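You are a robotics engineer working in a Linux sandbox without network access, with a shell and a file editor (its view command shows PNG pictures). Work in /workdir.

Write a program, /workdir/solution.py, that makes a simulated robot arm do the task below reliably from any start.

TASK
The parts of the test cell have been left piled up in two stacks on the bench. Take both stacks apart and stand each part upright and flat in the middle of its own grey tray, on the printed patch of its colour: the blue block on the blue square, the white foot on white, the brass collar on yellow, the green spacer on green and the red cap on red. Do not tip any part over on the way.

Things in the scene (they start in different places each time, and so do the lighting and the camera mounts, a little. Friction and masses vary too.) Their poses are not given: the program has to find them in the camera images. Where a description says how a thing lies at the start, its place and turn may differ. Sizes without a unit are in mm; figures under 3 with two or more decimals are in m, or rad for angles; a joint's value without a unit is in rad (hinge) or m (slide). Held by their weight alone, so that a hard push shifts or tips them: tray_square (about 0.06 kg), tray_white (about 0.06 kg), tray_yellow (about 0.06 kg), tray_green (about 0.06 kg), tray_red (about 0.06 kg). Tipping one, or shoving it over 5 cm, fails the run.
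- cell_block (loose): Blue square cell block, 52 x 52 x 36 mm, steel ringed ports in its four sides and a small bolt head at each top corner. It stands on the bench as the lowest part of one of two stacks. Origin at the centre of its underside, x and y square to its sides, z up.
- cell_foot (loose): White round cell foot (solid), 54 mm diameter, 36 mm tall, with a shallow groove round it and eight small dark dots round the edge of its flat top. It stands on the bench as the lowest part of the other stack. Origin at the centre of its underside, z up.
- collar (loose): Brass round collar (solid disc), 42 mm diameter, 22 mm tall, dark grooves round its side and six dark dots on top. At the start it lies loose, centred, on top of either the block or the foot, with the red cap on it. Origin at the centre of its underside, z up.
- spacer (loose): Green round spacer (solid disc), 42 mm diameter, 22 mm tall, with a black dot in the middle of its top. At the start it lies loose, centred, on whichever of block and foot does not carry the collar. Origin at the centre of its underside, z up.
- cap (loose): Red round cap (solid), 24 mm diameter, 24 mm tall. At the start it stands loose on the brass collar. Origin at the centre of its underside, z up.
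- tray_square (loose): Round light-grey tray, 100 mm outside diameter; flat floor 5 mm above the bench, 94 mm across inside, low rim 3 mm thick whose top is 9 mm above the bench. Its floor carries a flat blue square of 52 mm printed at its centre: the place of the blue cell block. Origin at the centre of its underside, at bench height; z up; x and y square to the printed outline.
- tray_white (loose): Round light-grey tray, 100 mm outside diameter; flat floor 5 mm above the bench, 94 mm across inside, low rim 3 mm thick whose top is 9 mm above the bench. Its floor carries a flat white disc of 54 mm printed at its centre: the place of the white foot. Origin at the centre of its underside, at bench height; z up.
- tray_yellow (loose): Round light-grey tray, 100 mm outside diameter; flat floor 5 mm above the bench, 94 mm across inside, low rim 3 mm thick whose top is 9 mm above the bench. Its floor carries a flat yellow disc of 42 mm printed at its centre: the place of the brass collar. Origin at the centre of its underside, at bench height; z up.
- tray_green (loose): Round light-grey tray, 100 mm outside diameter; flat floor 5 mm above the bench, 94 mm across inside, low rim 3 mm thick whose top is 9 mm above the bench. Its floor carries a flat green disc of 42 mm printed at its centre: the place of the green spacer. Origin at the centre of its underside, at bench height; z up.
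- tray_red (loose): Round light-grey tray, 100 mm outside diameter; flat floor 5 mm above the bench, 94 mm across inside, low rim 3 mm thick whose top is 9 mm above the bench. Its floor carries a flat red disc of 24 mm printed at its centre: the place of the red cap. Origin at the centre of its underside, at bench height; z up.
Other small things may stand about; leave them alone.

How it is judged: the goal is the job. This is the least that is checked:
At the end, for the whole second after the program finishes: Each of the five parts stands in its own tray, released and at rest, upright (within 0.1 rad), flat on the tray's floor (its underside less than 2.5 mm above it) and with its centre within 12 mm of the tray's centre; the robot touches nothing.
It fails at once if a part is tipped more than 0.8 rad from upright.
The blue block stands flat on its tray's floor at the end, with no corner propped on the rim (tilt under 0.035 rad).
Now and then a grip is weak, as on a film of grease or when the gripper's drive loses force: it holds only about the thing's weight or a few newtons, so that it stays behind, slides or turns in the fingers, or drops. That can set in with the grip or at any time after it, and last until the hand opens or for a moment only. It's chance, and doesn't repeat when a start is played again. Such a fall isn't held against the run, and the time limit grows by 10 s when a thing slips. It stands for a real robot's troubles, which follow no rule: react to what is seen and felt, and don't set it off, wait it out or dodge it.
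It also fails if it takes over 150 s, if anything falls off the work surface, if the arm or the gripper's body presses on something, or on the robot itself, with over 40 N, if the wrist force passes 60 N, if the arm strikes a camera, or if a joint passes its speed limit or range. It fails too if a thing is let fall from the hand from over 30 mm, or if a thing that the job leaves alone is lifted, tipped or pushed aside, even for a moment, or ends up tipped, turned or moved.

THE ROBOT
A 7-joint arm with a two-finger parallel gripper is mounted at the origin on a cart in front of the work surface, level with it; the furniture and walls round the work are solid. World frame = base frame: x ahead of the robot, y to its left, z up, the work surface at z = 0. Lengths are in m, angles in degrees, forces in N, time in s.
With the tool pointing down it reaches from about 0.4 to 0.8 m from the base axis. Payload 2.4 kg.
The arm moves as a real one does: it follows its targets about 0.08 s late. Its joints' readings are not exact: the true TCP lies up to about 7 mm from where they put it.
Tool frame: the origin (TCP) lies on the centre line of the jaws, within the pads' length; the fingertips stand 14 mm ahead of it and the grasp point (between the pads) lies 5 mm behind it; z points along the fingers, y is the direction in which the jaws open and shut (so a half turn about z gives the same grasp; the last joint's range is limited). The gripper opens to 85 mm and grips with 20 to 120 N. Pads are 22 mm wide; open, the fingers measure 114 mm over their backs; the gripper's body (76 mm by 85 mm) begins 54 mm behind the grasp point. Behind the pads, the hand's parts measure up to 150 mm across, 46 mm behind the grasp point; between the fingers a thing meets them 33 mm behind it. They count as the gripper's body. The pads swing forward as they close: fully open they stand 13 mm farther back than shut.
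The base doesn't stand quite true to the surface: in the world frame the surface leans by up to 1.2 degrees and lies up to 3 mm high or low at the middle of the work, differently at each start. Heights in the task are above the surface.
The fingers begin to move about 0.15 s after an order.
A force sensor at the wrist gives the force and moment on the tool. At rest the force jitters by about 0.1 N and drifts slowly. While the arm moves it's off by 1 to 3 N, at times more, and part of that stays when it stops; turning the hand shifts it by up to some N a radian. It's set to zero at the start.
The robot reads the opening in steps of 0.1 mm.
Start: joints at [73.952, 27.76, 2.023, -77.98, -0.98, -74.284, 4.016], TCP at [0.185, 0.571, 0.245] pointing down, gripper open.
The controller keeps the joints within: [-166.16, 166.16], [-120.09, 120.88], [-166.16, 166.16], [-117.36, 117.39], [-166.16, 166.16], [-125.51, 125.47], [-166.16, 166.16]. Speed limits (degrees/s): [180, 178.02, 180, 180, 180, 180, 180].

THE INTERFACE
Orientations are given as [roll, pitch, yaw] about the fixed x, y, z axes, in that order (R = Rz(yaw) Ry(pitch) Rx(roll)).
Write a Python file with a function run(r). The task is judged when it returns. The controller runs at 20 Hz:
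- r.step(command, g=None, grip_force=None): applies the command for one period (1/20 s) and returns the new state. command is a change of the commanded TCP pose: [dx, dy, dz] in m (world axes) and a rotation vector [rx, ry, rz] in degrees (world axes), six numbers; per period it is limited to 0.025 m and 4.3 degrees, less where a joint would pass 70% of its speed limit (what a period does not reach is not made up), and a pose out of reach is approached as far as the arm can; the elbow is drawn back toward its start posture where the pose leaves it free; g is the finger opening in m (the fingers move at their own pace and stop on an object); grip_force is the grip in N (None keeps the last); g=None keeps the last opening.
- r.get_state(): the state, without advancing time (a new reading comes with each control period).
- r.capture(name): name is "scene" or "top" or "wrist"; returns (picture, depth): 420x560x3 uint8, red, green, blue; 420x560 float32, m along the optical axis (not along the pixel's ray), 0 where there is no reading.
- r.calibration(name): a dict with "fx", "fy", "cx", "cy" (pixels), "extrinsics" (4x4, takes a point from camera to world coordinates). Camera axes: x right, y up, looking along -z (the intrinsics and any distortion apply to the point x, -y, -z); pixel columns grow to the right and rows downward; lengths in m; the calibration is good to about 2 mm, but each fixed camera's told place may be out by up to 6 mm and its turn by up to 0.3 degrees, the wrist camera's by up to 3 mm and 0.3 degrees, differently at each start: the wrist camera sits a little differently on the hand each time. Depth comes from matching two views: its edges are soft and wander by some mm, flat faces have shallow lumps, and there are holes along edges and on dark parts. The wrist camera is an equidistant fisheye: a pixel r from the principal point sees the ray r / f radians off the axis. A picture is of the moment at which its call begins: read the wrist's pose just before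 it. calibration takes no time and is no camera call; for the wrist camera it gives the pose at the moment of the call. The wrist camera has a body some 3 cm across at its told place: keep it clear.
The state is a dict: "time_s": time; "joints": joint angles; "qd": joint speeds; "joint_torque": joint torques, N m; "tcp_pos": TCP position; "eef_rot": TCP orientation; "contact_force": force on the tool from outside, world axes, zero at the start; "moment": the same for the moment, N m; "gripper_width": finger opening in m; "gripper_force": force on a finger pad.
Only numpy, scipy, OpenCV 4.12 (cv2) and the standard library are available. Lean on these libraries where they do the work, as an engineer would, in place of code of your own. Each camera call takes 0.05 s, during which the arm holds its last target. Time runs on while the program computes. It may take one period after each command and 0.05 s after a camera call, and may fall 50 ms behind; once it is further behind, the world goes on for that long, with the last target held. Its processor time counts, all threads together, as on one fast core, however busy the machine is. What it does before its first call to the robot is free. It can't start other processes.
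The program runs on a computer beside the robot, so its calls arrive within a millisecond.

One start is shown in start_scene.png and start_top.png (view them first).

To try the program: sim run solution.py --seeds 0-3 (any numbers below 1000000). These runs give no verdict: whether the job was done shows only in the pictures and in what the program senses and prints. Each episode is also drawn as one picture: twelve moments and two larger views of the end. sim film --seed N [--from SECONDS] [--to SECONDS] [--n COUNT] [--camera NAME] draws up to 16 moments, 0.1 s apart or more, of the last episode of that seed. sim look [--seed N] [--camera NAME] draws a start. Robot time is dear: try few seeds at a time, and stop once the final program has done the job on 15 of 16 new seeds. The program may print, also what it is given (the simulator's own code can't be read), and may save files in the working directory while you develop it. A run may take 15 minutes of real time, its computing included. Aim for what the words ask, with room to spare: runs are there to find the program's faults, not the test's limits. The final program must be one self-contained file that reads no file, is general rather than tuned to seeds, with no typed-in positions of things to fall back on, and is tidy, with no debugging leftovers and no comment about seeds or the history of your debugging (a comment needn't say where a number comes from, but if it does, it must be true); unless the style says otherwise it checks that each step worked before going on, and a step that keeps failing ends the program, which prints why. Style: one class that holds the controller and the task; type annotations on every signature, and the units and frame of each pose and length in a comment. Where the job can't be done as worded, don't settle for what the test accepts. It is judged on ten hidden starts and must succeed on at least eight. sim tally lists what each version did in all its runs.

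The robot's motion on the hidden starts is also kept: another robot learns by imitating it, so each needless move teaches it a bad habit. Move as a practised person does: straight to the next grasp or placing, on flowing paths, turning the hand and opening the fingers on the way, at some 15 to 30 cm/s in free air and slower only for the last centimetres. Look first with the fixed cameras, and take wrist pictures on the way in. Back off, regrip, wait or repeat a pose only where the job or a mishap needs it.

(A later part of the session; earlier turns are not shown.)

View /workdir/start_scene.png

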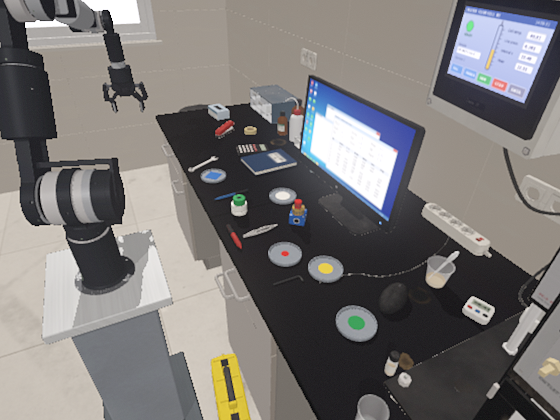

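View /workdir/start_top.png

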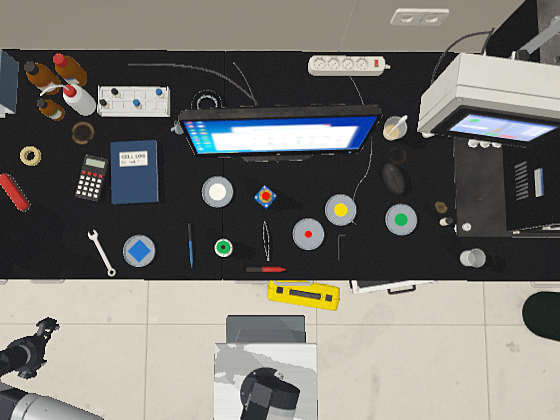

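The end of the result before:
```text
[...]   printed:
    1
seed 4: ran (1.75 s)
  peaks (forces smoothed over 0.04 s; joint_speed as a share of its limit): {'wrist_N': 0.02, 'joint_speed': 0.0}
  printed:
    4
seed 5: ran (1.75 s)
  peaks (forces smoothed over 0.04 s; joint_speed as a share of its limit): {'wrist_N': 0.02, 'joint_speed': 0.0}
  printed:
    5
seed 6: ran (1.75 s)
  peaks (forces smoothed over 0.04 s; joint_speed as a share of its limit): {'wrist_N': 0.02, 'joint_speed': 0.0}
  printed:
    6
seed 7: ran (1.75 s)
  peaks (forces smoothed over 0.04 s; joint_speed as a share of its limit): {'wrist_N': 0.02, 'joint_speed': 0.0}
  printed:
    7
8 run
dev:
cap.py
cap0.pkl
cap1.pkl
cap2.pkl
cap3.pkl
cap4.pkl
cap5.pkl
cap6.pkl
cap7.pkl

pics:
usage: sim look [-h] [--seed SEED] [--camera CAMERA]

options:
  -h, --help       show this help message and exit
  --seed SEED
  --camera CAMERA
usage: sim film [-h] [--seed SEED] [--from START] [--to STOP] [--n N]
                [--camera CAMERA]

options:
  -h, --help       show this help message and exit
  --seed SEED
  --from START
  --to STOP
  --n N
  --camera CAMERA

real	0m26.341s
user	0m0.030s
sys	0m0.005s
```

```bash
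cd /workdir; cat > dev/v.py <<'E'
import pickle,cv2,numpy as np
D=[pickle.load(open(f'dev/cap{i}.pkl','rb')) for i in range(8)]
ims=[cv2.resize(d['top'][0][0][130:300,80:480],None,fx=2.4,fy=2.4,interpolation=cv2.INTER_CUBIC) for d in D]
cv2.imwrite('dev/a.png',np.vstack([np.hstack(ims[i:i+2]) for i in range(0,8,2)])[...,::-1])
ims=[d['scene'][0][0] for d in D[:6]]
cv2.imwrite('dev/b.png',np.vstack([np.hstack(ims[i:i+3]) for i in range(0,6,3)])[...,::-1])
d=D[0]
def dv(z,a,b):
    o=cv2.applyColorMap(np.clip((z-a)/(b-a)*255,0,255).astype('u1'),cv2.COLORMAP_TURBO);o[z==0]=0;return o
def pts(z,c):
    v,u=np.indices(z.shape);p=np.stack([(u-c['cx'])/c['fx']*z,-(v-c['cy'])/c['fy']*z,-z],-1);E=c['extrinsics'];return p@E[:3,:3].T+E[:3,3]
o=[]
for n in('top','scene'):
    z=d[n][0][1];h=pts(z,d[n+'_cal'])[...,2];h[z==0]=0;o.append(dv(h,-.03,.12))
cv2.imwrite('dev/c.png',cv2.resize(np.vstack([np.hstack(o),np.hstack([d['wrist'][0][0][...,::-1],dv(d['wrist'][0][1],0,.5)])]),None,fx=1.5,fy=1.5))
for d in D: print(d['top_cal']['extrinsics'][:3,3],d['scene_cal']['extrinsics'][:3,3],d['wrist_cal']['extrinsics'][:3,3], d['top_cal'].keys())
E
python3 dev/v.py
```

View /workdir/dev/a.png

View /workdir/dev/b.png

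View /workdir/dev/c.png

```text
[ 0.40565577 -0.01260483  1.579287  ] [ 0.1039021  -0.86875092  0.71154   ] [0.21810176 0.63284017 0.37233623] dict_keys(['fx', 'fy', 'cx', 'cy', 'extrinsics'])
[ 0.37477483 -0.02284021  1.59021389] [ 0.0942002  -0.85356253  0.71494642] [0.21804587 0.63249008 0.37263041] dict_keys(['fx', 'fy', 'cx', 'cy', 'extrinsics'])
[ 0.43093508 -0.00399273  1.57400838] [ 0.13183    -0.84160013  0.72864062] [0.21800603 0.63261422 0.37194978] dict_keys(['fx', 'fy', 'cx', 'cy', 'extrinsics'])
[ 0.38552449 -0.0354461   1.59952991] [ 0.09645409 -0.87106419  0.71275621] [0.21804133 0.63260744 0.37194202] dict_keys(['fx', 'fy', 'cx', 'cy', 'extrinsics'])
[ 0.42552311 -0.00196842  1.57308514] [ 0.12383764 -0.83595068  0.75343961] [0.21808007 0.63284409 0.37234435] dict_keys(['fx', 'fy', 'cx', 'cy', 'extrinsics'])
[ 0.38208978 -0.03479066  1.5976478 ] [ 0.11081672 -0.84535126  0.70454363] [0.21810033 0.63284201 0.37233273] dict_keys(['fx', 'fy', 'cx', 'cy', 'extrinsics'])
[ 0.41210692 -0.03161952  1.60395529] [ 0.13203523 -0.83550331  0.74910056] [0.21798023 0.63251116 0.37262625] dict_keys(['fx', 'fy', 'cx', 'cy', 'extrinsics'])
[ 0.39150355 -0.02226712  1.56874865] [ 0.08309538 -0.86559476  0.69847377] [0.21811278 0.63283883 0.37232845] dict_keys(['fx', 'fy', 'cx', 'cy', 'extrinsics'])
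```

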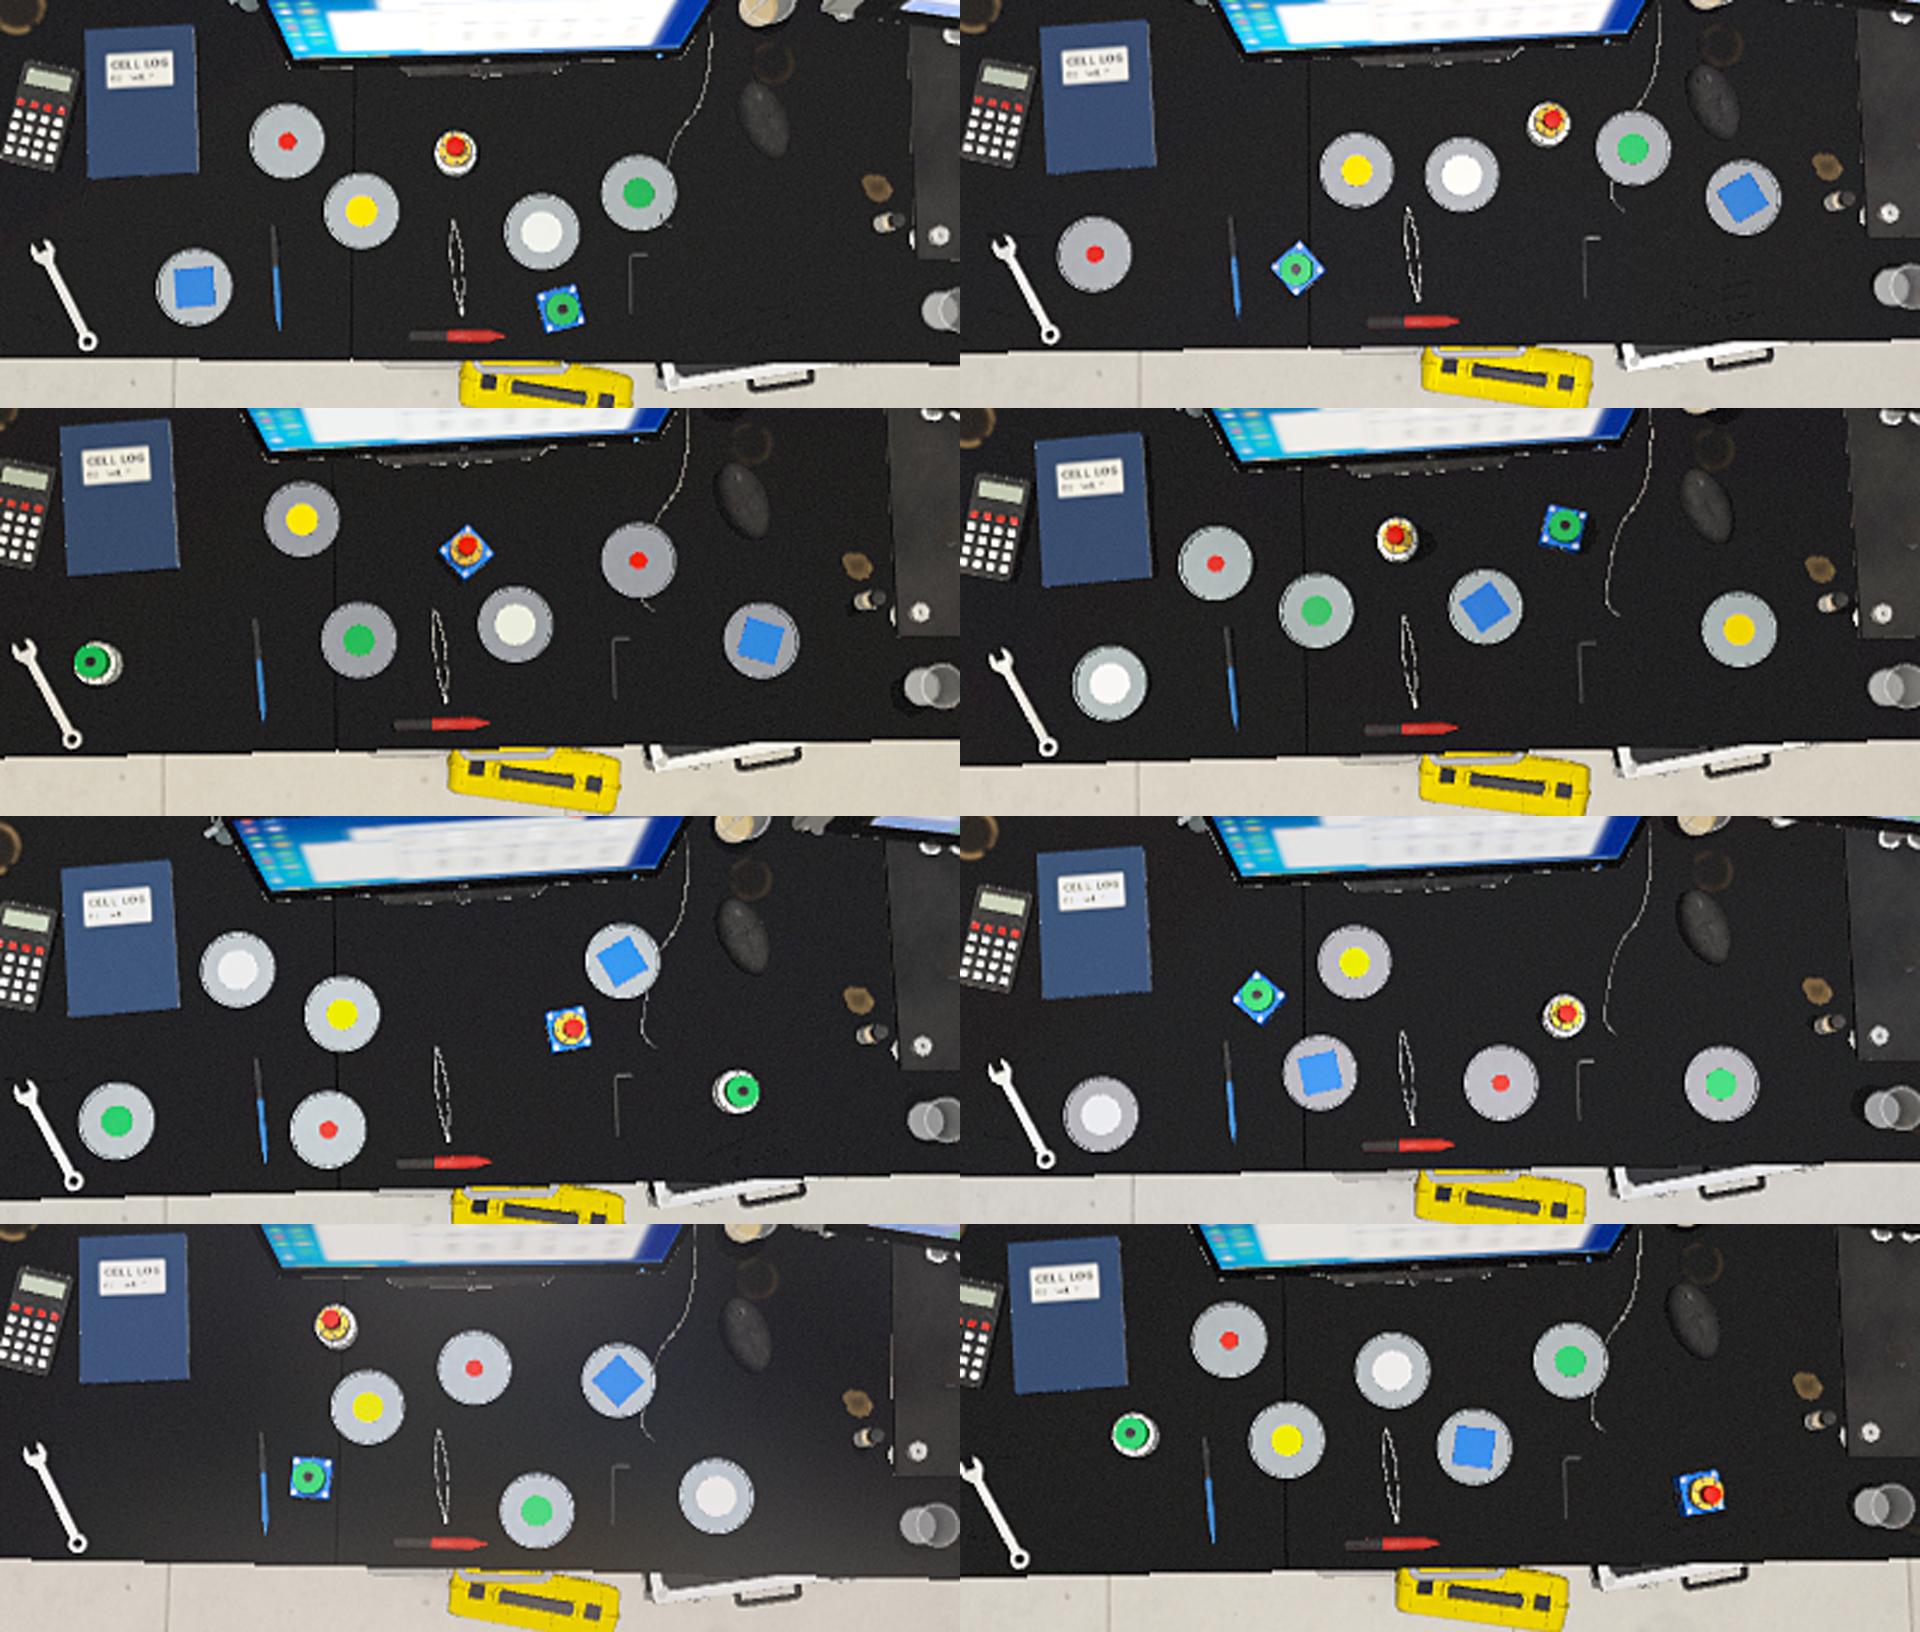

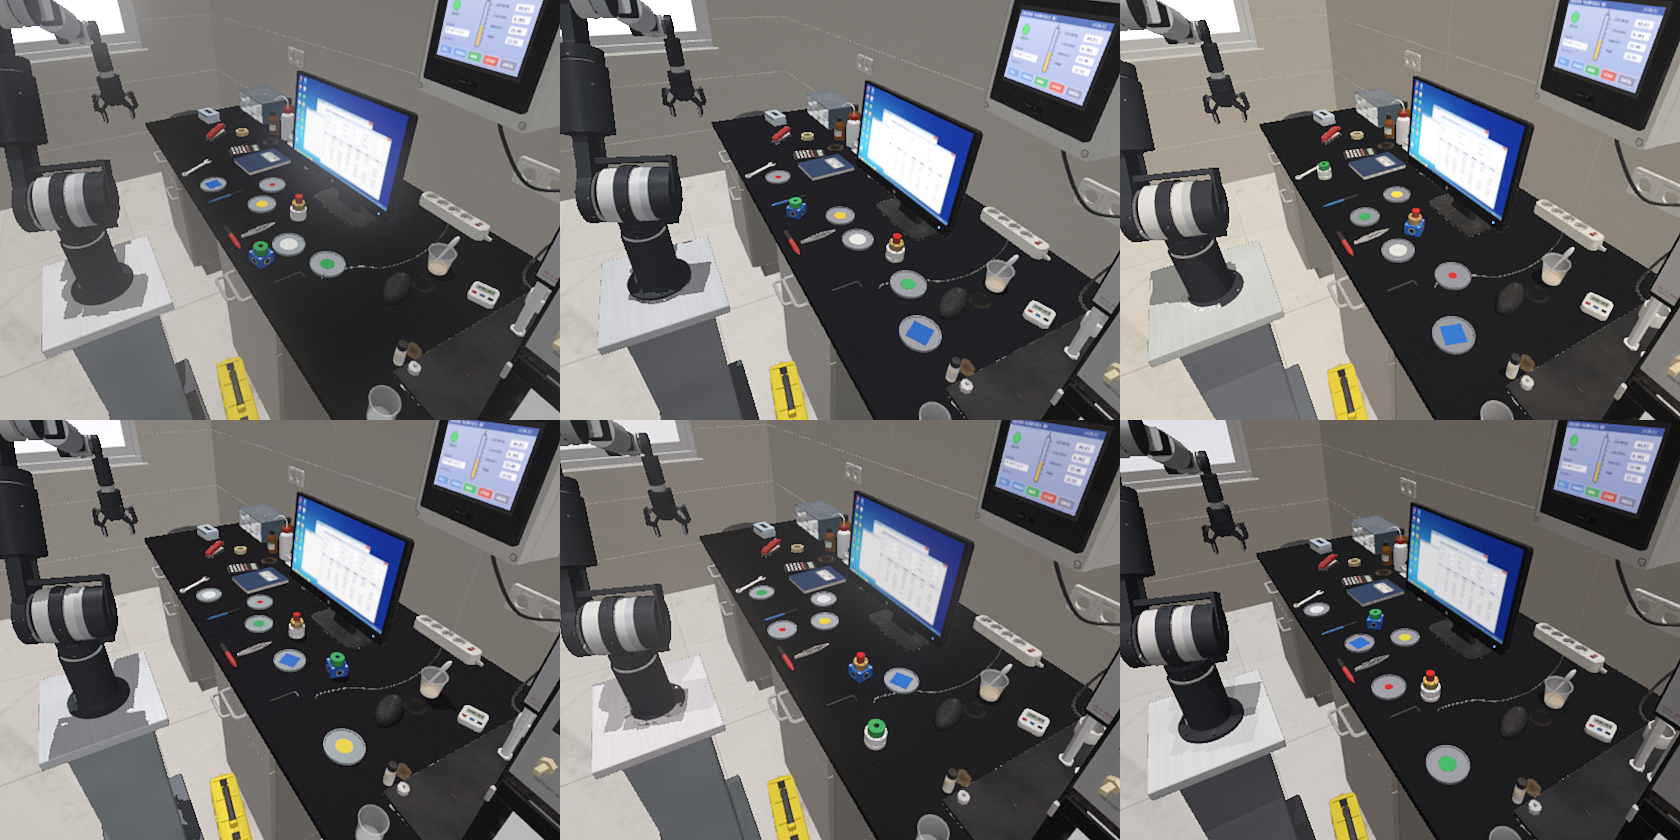

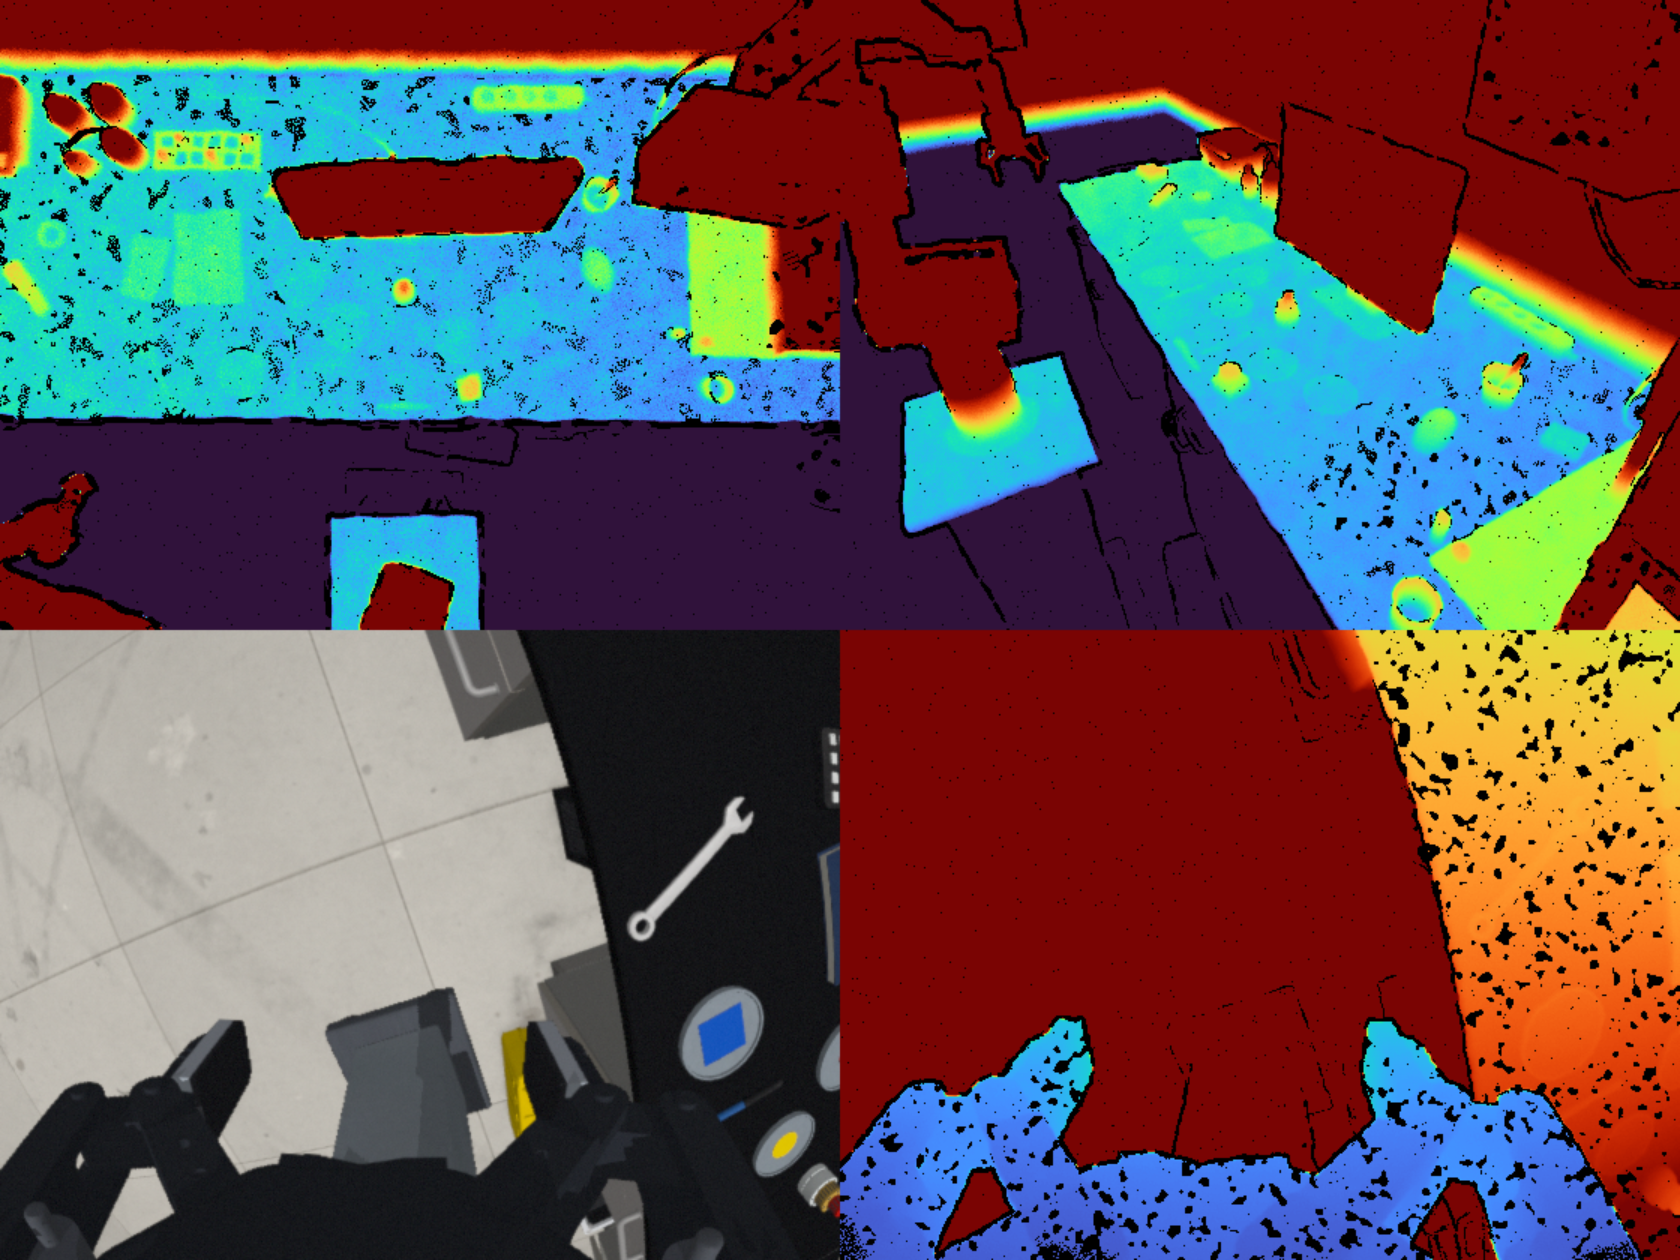

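```bash
cd /workdir; cat > dev/m.py <<'E'
import pickle,cv2,numpy as np
from scipy.spatial.transform import Rotation as R
def pts(z,c):
    v,u=np.indices(z.shape);p=np.stack([(u-c['cx'])/c['fx']*z,-(v-c['cy'])/c['fy']*z,-z],-1);E=c['extrinsics'];return p@E[:3,:3].T+E[:3,3]
for i in range(8):
    d=pickle.load(open(f'dev/cap{i}.pkl','rb'))
    s=d['state'];T=np.eye(4);T[:3,:3]=R.from_euler('xyz',s['eef_rot'],degrees=True).as_matrix();T[:3,3]=s['tcp_pos']
    H=np.linalg.inv(T)@d['wrist_cal']['extrinsics'];print(H[:3,3].round(4),R.from_matrix(H[:3,:3]).as_euler('xyz',degrees=True).round(2), s['tcp_pos'].round(4))
    if i<2:
        P=np.vstack([pts(d[n][0][1],d[n+'_cal'])[d[n][0][1]>0] for n in('top','scene')])
        for y0 in np.arange(-.6,.6,.1):
            row=[]
            for z0 in (.04,.1,.15,.2,.3,.4,.5,.6):
                q=P[(P[:,1]>y0)&(P[:,1]<y0+.1)&(P[:,2]>z0)&(P[:,2]<z0+.05)&(P[:,0]>.38)]
                row.append(np.percentile(q[:,0],2) if len(q)>10 else np.nan)
            print(round(y0,1),np.round(row,3))
    z=d['top'][0][1];p=pts(z,d['top_cal']);im=d['top'][0][0]
    m=(im.max(2)>100)&(z>0)&(p[...,0]>.37)&(p[...,0]<.74)&(abs(p[...,1])<.56)&(p[...,2]>-.03)&(p[...,2]<.1)
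    n,l,st,c=cv2.connectedComponentsWithStats(m.astype('u1'))
    print([tuple(np.median(p[l==k],0).round(3).tolist())+(int(st[k,4]),) for k in range(1,n) if st[k,4]>190])
E
python3 dev/m.py
```

```text
[ 0.0692  0.0122 -0.1278] [ 1.6399e+02 -3.0000e-02  9.0040e+01] [0.1851 0.5707 0.2446]
-0.6 [0.504 1.068 1.099 1.101 0.812 0.695 0.647 0.646]
-0.5 [0.792 0.839 1.09  1.064 1.092 0.703 0.658 0.656]
-0.4 [0.802 1.105 1.104 1.086 1.041   nan 0.672 0.671]
-0.3 [0.792 0.727 0.732 0.736 0.744 0.75    nan   nan]
-0.2 [0.394 0.722 0.727 0.733 0.74  0.747   nan   nan]
-0.1 [0.599 0.721 0.725 0.73  0.736 0.745   nan   nan]
-0.0 [0.599 0.718 0.721 0.725 0.734 0.741 1.097 1.088]
0.1 [0.729 0.714 0.719 0.723 0.73  0.738 1.108 1.109]
0.2 [0.761 0.72  0.722 0.727 0.732 0.74  1.109   nan]
0.3 [0.887 1.112 1.111 1.108 1.02  1.109 1.109   nan]
0.4 [0.886 1.11  1.109 1.11  1.108 1.109 1.111   nan]
0.5 [0.881 0.882 0.899 1.112 1.109 1.112 1.11    nan]
[(0.667, 0.422, 0.027, 2049), (0.643, 0.23, 0.013, 768), (0.62, 0.004, 0.05, 252), (0.573, -0.241, 0.01, 771), (0.549, 0.129, 0.014, 771), (0.521, -0.11, 0.011, 778), (0.44, 0.523, 0.019, 233), (0.447, 0.349, 0.017, 791), (0.419, -0.131, 0.049, 283)]
[ 0.0692  0.0122 -0.1278] [ 1.6399e+02 -3.0000e-02  9.0040e+01] [0.1851 0.5704 0.2449]
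-0.6 [0.522 1.067 1.079 1.092 0.806 0.675 0.636 0.633]
-0.5 [0.792 0.841 1.093 1.069 0.869 0.722 0.645 0.642]
-0.4 [0.796 1.102 1.099 1.073 1.072   nan 0.658 0.656]
-0.3 [0.641 0.725 0.728 0.732 0.735 0.741   nan   nan]
-0.2 [0.623 0.721 0.726 0.728 0.73  0.737   nan   nan]
-0.1 [0.75  0.716 0.721 0.723 0.729 0.733   nan   nan]
-0.0 [0.735 0.712 0.716 0.72  0.727 0.731 1.076 1.083]
0.1 [0.43  0.71  0.713 0.718 0.721 0.725 1.094 1.094]
0.2 [0.728 0.714 0.716 0.719 0.722 0.729 1.092 1.091]
0.3 [0.882 1.102 1.102 1.101 1.096 1.098 1.094 1.093]
0.4 [0.88  1.104 1.101 1.102 1.096 1.096 1.093 1.091]
0.5 [0.872 0.875 0.896 1.1   1.096 1.096 1.094 1.092]
[(0.664, 0.417, 0.019, 2071), (0.635, -0.186, 0.043, 254), (0.609, -0.305, 0.008, 752), (0.585, 0.068, 0.008, 754), (0.577, -0.074, 0.007, 747), (0.54, -0.451, 0.006, 760), (0.476, 0.422, 0.007, 755), (0.439, 0.52, 0.005, 222), (0.451, 0.144, 0.047, 285)]
[ 0.0692  0.0122 -0.1278] [ 1.6399e+02 -3.0000e-02  9.0040e+01] [0.185  0.5703 0.2443]
[(0.662, 0.432, 0.012, 2170), (0.652, 0.191, 0.001, 751), (0.599, -0.029, 0.04, 279), (0.589, -0.26, 0.001, 756), (0.506, -0.091, 0.005, 762), (0.489, 0.116, 0.005, 770), (0.477, -0.419, 0.002, 759), (0.428, 0.529, 0.006, 202), (0.461, 0.449, 0.046, 261)]
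[ 0.0692  0.0122 -0.1278] [ 1.6399e+02 -3.0000e-02  9.0040e+01] [0.185  0.5703 0.2443]
[(0.668, 0.426, 0.021, 1932), (0.645, -0.208, 0.038, 261), (0.633, 0.013, 0.053, 227), (0.617, 0.263, 0.009, 737), (0.547, -0.103, 0.003, 739), (0.548, 0.126, 0.006, 741), (0.506, -0.447, -0.005, 754), (0.458, 0.407, 0.01, 748), (0.434, 0.523, 0.009, 212)]
[ 0.0692  0.0122 -0.1278] [ 1.6399e+02 -3.0000e-02  9.0040e+01] [0.1851 0.5707 0.2446]
[(0.662, 0.424, 0.013, 2193), (0.634, -0.245, 0.007, 768), (0.639, 0.27, 0.004, 780), (0.575, 0.132, 0.008, 778), (0.541, -0.163, 0.044, 290), (0.453, -0.376, 0.049, 253), (0.434, 0.525, 0.004, 216), (0.443, 0.432, 0.007, 807), (0.422, 0.155, 0.008, 801)]
[ 0.0692  0.0122 -0.1278] [ 1.6399e+02 -3.0000e-02  9.0040e+01] [0.1851 0.5707 0.2446]
[(0.665, 0.423, 0.019, 2032), (0.63, 0.07, 0.0, 731), (0.577, 0.194, 0.042, 273), (0.544, -0.209, 0.037, 248), (0.479, 0.119, 0.005, 752), (0.46, -0.126, -0.002, 756), (0.454, -0.424, -0.006, 756), (0.437, 0.523, 0.009, 211), (0.428, 0.414, 0.008, 764)]
[ 0.0692  0.0122 -0.1278] [ 1.6399e+02 -3.0000e-02  9.0040e+01] [0.185  0.5704 0.2449]
[(0.663, 0.42, 0.023, 2085), (0.661, 0.139, 0.061, 235), (0.62, -0.043, 0.011, 751), (0.606, -0.238, 0.013, 756), (0.562, 0.1, 0.013, 752), (0.438, 0.519, 0.014, 216), (0.463, 0.165, 0.054, 268), (0.453, -0.371, 0.015, 770), (0.427, -0.131, 0.014, 770)]
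[ 0.0692  0.0122 -0.1278] [ 1.6399e+02 -3.0000e-02  9.0040e+01] [0.1851 0.5707 0.2446]
[(0.665, 0.425, 0.025, 2117), (0.657, 0.214, 0.01, 775), (0.622, -0.242, 0.003, 767), (0.613, -0.004, 0.007, 773), (0.521, 0.137, 0.008, 786), (0.51, -0.111, 0.003, 779), (0.526, 0.327, 0.052, 260), (0.435, 0.522, 0.013, 225), (0.443, -0.4, 0.037, 272)]
```

```bash
cd /workdir; cat > dev/cap2.py <<'E'
import numpy as np, pickle, time, os
from scipy.spatial.transform import Rotation as R
def run(r):
    s=r.get_state(); P=s['tcp_pos'].copy(); Y=[s['eef_rot'][2]]
    log=[];shots=[]
    def go(p,yaw,g=None,v=.2):
        p=np.array(p);n=int(max(np.linalg.norm(p-P)/v,abs(yaw-Y[0])/50)*20*1.5)+2
        u=np.linspace(0,1,n+1);u=u*u*(3-2*u);d=p-P;dy=yaw-Y[0]
        for k in np.diff(u):
            s=r.step([*(d*k),0,0,dy*k],g);P[:]+=d*k;Y[0]+=dy*k;log.append((P.copy(),Y[0],s))
        for _ in range(8): s=r.step([0]*6,g);log.append((P.copy(),Y[0],s))
        print(P.round(4),Y,s['tcp_pos'].round(4),s['eef_rot'].round(2),s['joints'].round(1),s['contact_force'].round(2),s['gripper_width'])
    def shot(names=('wrist',)):
        for n in names:
            s=r.get_state();c=r.calibration(n);shots.append((n,s,c,r.capture(n)))
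    go([.45,.1,.2],120);shot(('wrist','scene','top'))
    go([.62,.004,.16],155);shot(('wrist','scene','top'))
    go([.62,.004,.11],155,.05);shot()
    go([.5,-.1,.14],140,.05);shot()
    go([.419,-.131,.14],140,.07);shot()
    go([.419,-.131,.09],140,.07);shot()
    go([.419,-.3,.15],90,.0);shot(('wrist','scene','top'))
    pickle.dump((log,shots),open('/workdir/dev/w.pkl','wb'))
E
sim run dev/cap2.py --seeds 0; cat > dev/v2.py <<'E'
import pickle,cv2,numpy as np
from scipy.spatial.transform import Rotation as R
log,shots=pickle.load(open('dev/w.pkl','rb'))
W=[s for s in shots if s[0]=='wrist']
def wp(z,c):
    v,u=np.indices(z.shape);x=(u-c['cx'])/c['fx'];y=(v-c['cy'])/c['fy'];t=np.hypot(x,y)+1e-9;k=np.tan(t)/t
    p=np.stack([x*k*z,-y*k*z,-z],-1);E=c['extrinsics'];return p@E[:3,:3].T+E[:3,3]
def dv(z,a,b):
    o=cv2.applyColorMap(np.clip((z-a)/(b-a)*255,0,255).astype('u1'),cv2.COLORMAP_TURBO);o[z==0]=0;return o
ims=[w[3][0][...,::-1] for w in W[1:]]
ds=[]
for w in W[1:]:
    h=wp(w[3][1],w[2])[...,2];h[w[3][1]==0]=0;ds.append(dv(h,-.01,.1))
cv2.imwrite('dev/a.png',np.vstack([np.hstack(ims[:3]),np.hstack(ds[:3]),np.hstack(ims[3:]),np.hstack(ds[3:])]))
cv2.imwrite('dev/b.png',np.vstack([np.hstack([s[3][0][...,::-1] for s in shots if s[0]==n]) for n in('scene','top')]))
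def pts(z,c):
    v,u=np.indices(z.shape);p=np.stack([(u-c['cx'])/c['fx']*z,-(v-c['cy'])/c['fy']*z,-z],-1);E=c['extrinsics'];return p@E[:3,:3].T+E[:3,3]
o=[]
for n,s,c,(im,z) in shots:
    if n=='scene':
        p=pts(z,c)[z>0]-s['tcp_pos'];p=p[(np.hypot(p[:,0],p[:,1])<.1)&(p[:,2]>-.02)&(p[:,2]<.6)]
        print([(round(h,2),np.percentile(p[(p[:,2]>h)&(p[:,2]<h+.04),0],98).round(3).item()) for h in np.arange(0,.5,.04).tolist() if ((p[:,2]>h)&(p[:,2]<h+.04)).sum()>5])
for P,y,s in log[:75:2]: print(round(s['time_s'],2),P.round(4),(P-s['tcp_pos']).round(4),round(y-s['eef_rot'][2],2),s['contact_force'].round(2))
print([round(s['gripper_width'],4) for _,_,s in log[-60:]])
E
python3 dev/v2.py
```

View /workdir/dev/a.png

View /workdir/dev/b.png

```text
seed 0: ran (15.0 s)
  peaks (forces smoothed over 0.04 s; joint_speed as a share of its limit): {'wrist_N': 1.08, 'joint_speed': 0.24}
  printed:
    [0.45 0.1  0.2 ] [np.float64(120.00000000000003)] [0.4505 0.1005 0.2004] [-1.8000e+02 -1.0000e-02  1.2002e+02] [  25.9   15.9  -10.8 -102.8    3.4  -61.6 -106.1] [-1.19 -0.02 -0.16] 0.085384
    [0.62  0.004 0.16 ] [np.float64(154.99999999999994)] [0.6201 0.0045 0.1602] [-1.7999e+02 -2.0000e-02  1.5507e+02] [   3.1   34.4    0.8  -80.2   -0.5  -65.4 -151.1] [-1.9  -0.93 -0.05] 0.085384
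    [0.62  0.004 0.11 ] [np.float64(154.99999999999994)] [0.6198 0.004  0.1103] [-1.7998e+02 -3.0000e-02  1.5500e+02] [   2.9   37.4    0.9  -83.    -0.7  -59.6 -150.9] [-1.79 -1.04  0.05] 0.050024
    [ 0.5  -0.1   0.14] [np.float64(140.0)] [ 0.5    -0.0999  0.1403] [ 1.7999e+02 -4.0000e-02  1.3995e+02] [  -2.9   24.6   -5.9  -99.9    3.   -55.7 -149.9] [-1.53 -0.6   0.02] 0.050024
    [ 0.419 -0.131  0.14 ] [np.float64(140.0)] [ 0.4187 -0.1311  0.1406] [-179.99   -0.    139.98] [  -5.4   17.4   -8.9 -110.7    3.3  -52.2 -155.8] [-1.43 -0.59  0.15] 0.069992
    [ 0.419 -0.131  0.09 ] [np.float64(140.0)] [ 0.4192 -0.1311  0.0907] [-1.8e+02  2.0e-02  1.4e+02] [  -5.7   22.2   -8.6 -113.1    4.6  -45.  -156.9] [-1.75 -0.58 -0.15] 0.069992
    [ 0.419 -0.3    0.15 ] [np.float64(90.0)] [ 0.4191 -0.2997  0.1506] [-1.7996e+02 -4.0000e-02  9.0000e+01] [ -20.3   26.9  -15.1  -96.3    8.   -57.9 -128.2] [-0.68  0.25  0.07] 0.0
seed 0 drawn, picture: /workdir/pics/film_9_0.png
1 run
[(0.0, 0.055), (0.04, 0.071), (0.08, 0.059), (0.12, 0.028), (0.16, 0.023), (0.2, 0.021), (0.24, 0.019), (0.28, 0.027), (0.32, 0.016), (0.36, -0.062)]
[(0.0, 0.026), (0.04, 0.038), (0.08, 0.072), (0.12, 0.042), (0.16, 0.042), (0.2, 0.044), (0.24, 0.024), (0.28, 0.029), (0.32, 0.016), (0.36, -0.068)]
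[(0.0, 0.049), (0.04, 0.057), (0.08, 0.048), (0.12, 0.026), (0.16, 0.023), (0.2, 0.021), (0.24, 0.013), (0.28, 0.061), (0.32, 0.064), (0.36, -0.006), (0.4, -0.045)]
0.05 [0.1852 0.5705 0.2446] [ 0.0001 -0.0002 -0.    ] 0.02 [-0.01 -0.    0.  ]
0.15 [0.1861 0.5689 0.2444] [ 0.001  -0.0018 -0.0003] 0.06 [-0.1   0.38 -0.02]
0.25 [0.1879 0.5657 0.2441] [ 0.002  -0.0036 -0.0007] 0.08 [-0.13  0.36 -0.08]
0.35 [0.1904 0.5612 0.2437] [ 0.0026 -0.0041 -0.0007] 0.17 [-0.22  0.94  0.29]
0.45 [0.1938 0.5553 0.2432] [ 0.0027 -0.0045 -0.0009] 0.32 [-0.01  0.28  0.32]
0.55 [0.1978 0.5481 0.2425] [ 0.0029 -0.0051 -0.0012] 0.45 [-0.28  0.41 -0.59]
0.65 [0.2026 0.5396 0.2417] [ 0.0032 -0.0058 -0.0013] 0.55 [-0.41  0.82  0.06]
0.75 [0.2079 0.5301 0.2408] [ 0.0035 -0.0064 -0.0013] 0.64 [-1.02 -0.18  0.38]
0.85 [0.2139 0.5195 0.2398] [ 0.0039 -0.0071 -0.0014] 0.72 [-0.14 -0.34  0.07]
0.95 [0.2204 0.508  0.2387] [ 0.0043 -0.0078 -0.0015] 0.79 [-0.61 -0.25 -0.4 ]
1.05 [0.2274 0.4955 0.2375] [ 0.0046 -0.0084 -0.0016] 0.85 [-0.37  0.34  0.13]
1.15 [0.2349 0.4823 0.2362] [ 0.0049 -0.0089 -0.0017] 0.9 [-0.03  0.28 -0.09]
1.25 [0.2427 0.4683 0.2349] [ 0.0052 -0.0094 -0.0018] 0.95 [-0.61  0.28 -0.01]
1.35 [0.251  0.4536 0.2335] [ 0.0055 -0.0098 -0.0018] 1.0 [-0.74  0.76 -0.91]
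1.45 [0.2595 0.4384 0.2321] [ 0.0057 -0.0102 -0.0019] 1.04 [-0.54 -0.46 -0.1 ]
1.55 [0.2684 0.4227 0.2306] [ 0.0059 -0.0105 -0.0019] 1.07 [-0.61  0.68  0.13]
1.65 [0.2774 0.4066 0.2291] [ 0.0061 -0.0108 -0.002 ] 1.1 [-0.38  0.71  0.6 ]
1.75 [0.2867 0.3902 0.2275] [ 0.0062 -0.011  -0.002 ] 1.13 [-0.62  0.73 -0.28]
1.85 [0.2961 0.3735 0.2259] [ 0.0063 -0.0112 -0.002 ] 1.15 [-0.16  0.04 -0.4 ]
1.95 [0.3056 0.3566 0.2243] [ 0.0064 -0.0113 -0.0021] 1.16 [ 0.22  0.16 -0.41]
2.05 [0.3152 0.3396 0.2227] [ 0.0065 -0.0113 -0.0021] 1.17 [0.13 0.27 0.09]
2.15 [0.3247 0.3226 0.2211] [ 0.0065 -0.0113 -0.0021] 1.17 [-1.18  0.59 -0.39]
2.25 [0.3343 0.3056 0.2195] [ 0.0065 -0.0113 -0.0021] 1.17 [-0.49  0.08  0.51]
2.35 [0.3437 0.2888 0.2179] [ 0.0064 -0.0112 -0.0021] 1.16 [-0.75  0.15 -0.33]
2.45 [0.3531 0.2722 0.2163] [ 0.0064 -0.011  -0.0021] 1.15 [-0.99  0.62 -0.32]
2.55 [0.3622 0.2559 0.2148] [ 0.0063 -0.0108 -0.002 ] 1.13 [-1.01  0.04 -0.1 ]
2.65 [0.3712 0.24   0.2133] [ 0.0061 -0.0105 -0.002 ] 1.11 [-0.68 -0.   -0.07]
2.75 [0.3799 0.2246 0.2118] [ 0.0059 -0.0102 -0.0024] 1.08 [-0.58  0.65 -0.84]
2.85 [0.3883 0.2096 0.2104] [ 0.0057 -0.0099 -0.0029] 1.05 [-0.78 -0.61  0.38]
2.95 [0.3964 0.1953 0.209 ] [ 0.0055 -0.0094 -0.0029] 1.02 [-0.63  0.06  0.34]
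3.05 [0.404  0.1817 0.2077] [ 0.0059 -0.0085 -0.0023] 0.98 [-1.12 -0.64  0.57]
3.15 [0.4113 0.1688 0.2065] [ 0.0062 -0.0077 -0.0017] 0.93 [-0.94 -0.03 -0.38]
3.25 [0.418  0.1568 0.2054] [ 0.0058 -0.0071 -0.0017] 0.88 [-1.04 -0.34  0.18]
3.35 [0.4243 0.1457 0.2043] [ 0.0055 -0.0065 -0.0017] 0.82 [-1.37 -0.88  0.06]
3.45 [0.4299 0.1357 0.2034] [ 0.0051 -0.0058 -0.0016] 0.75 [-1.4  -0.19  0.42]
3.55 [0.435  0.1267 0.2025] [ 0.0047 -0.0051 -0.0015] 0.68 [-0.96 -0.65 -0.54]
3.65 [0.4394 0.1188 0.2018] [ 0.0042 -0.0043 -0.0014] 0.61 [-1.54 -0.22 -0.36]
3.75 [0.4431 0.1123 0.2012] [ 0.0037 -0.0033 -0.0013] 0.53 [-1.24 -0.17 -0.26]
[0.07, 0.07, 0.07, 0.07, 0.07, 0.07, 0.07, 0.07, 0.07, 0.07, 0.07, 0.07, 0.07, 0.07, 0.07, 0.07, 0.07, 0.07, 0.07, 0.07, 0.07, 0.07, 0.07, 0.0642, 0.057, 0.0495, 0.0419, 0.0343, 0.0267, 0.0192, 0.0118, 0.0042, 0.0002, 0.0, 0.0, 0.0, 0.0, 0.0, 0.0, 0.0, 0.0, 0.0, 0.0, 0.0, 0.0, 0.0, 0.0, 0.0, 0.0, 0.0, 0.0, 0.0, 0.0, 0.0, 0.0, 0.0, 0.0, 0.0, 0.0, 0.0]
```

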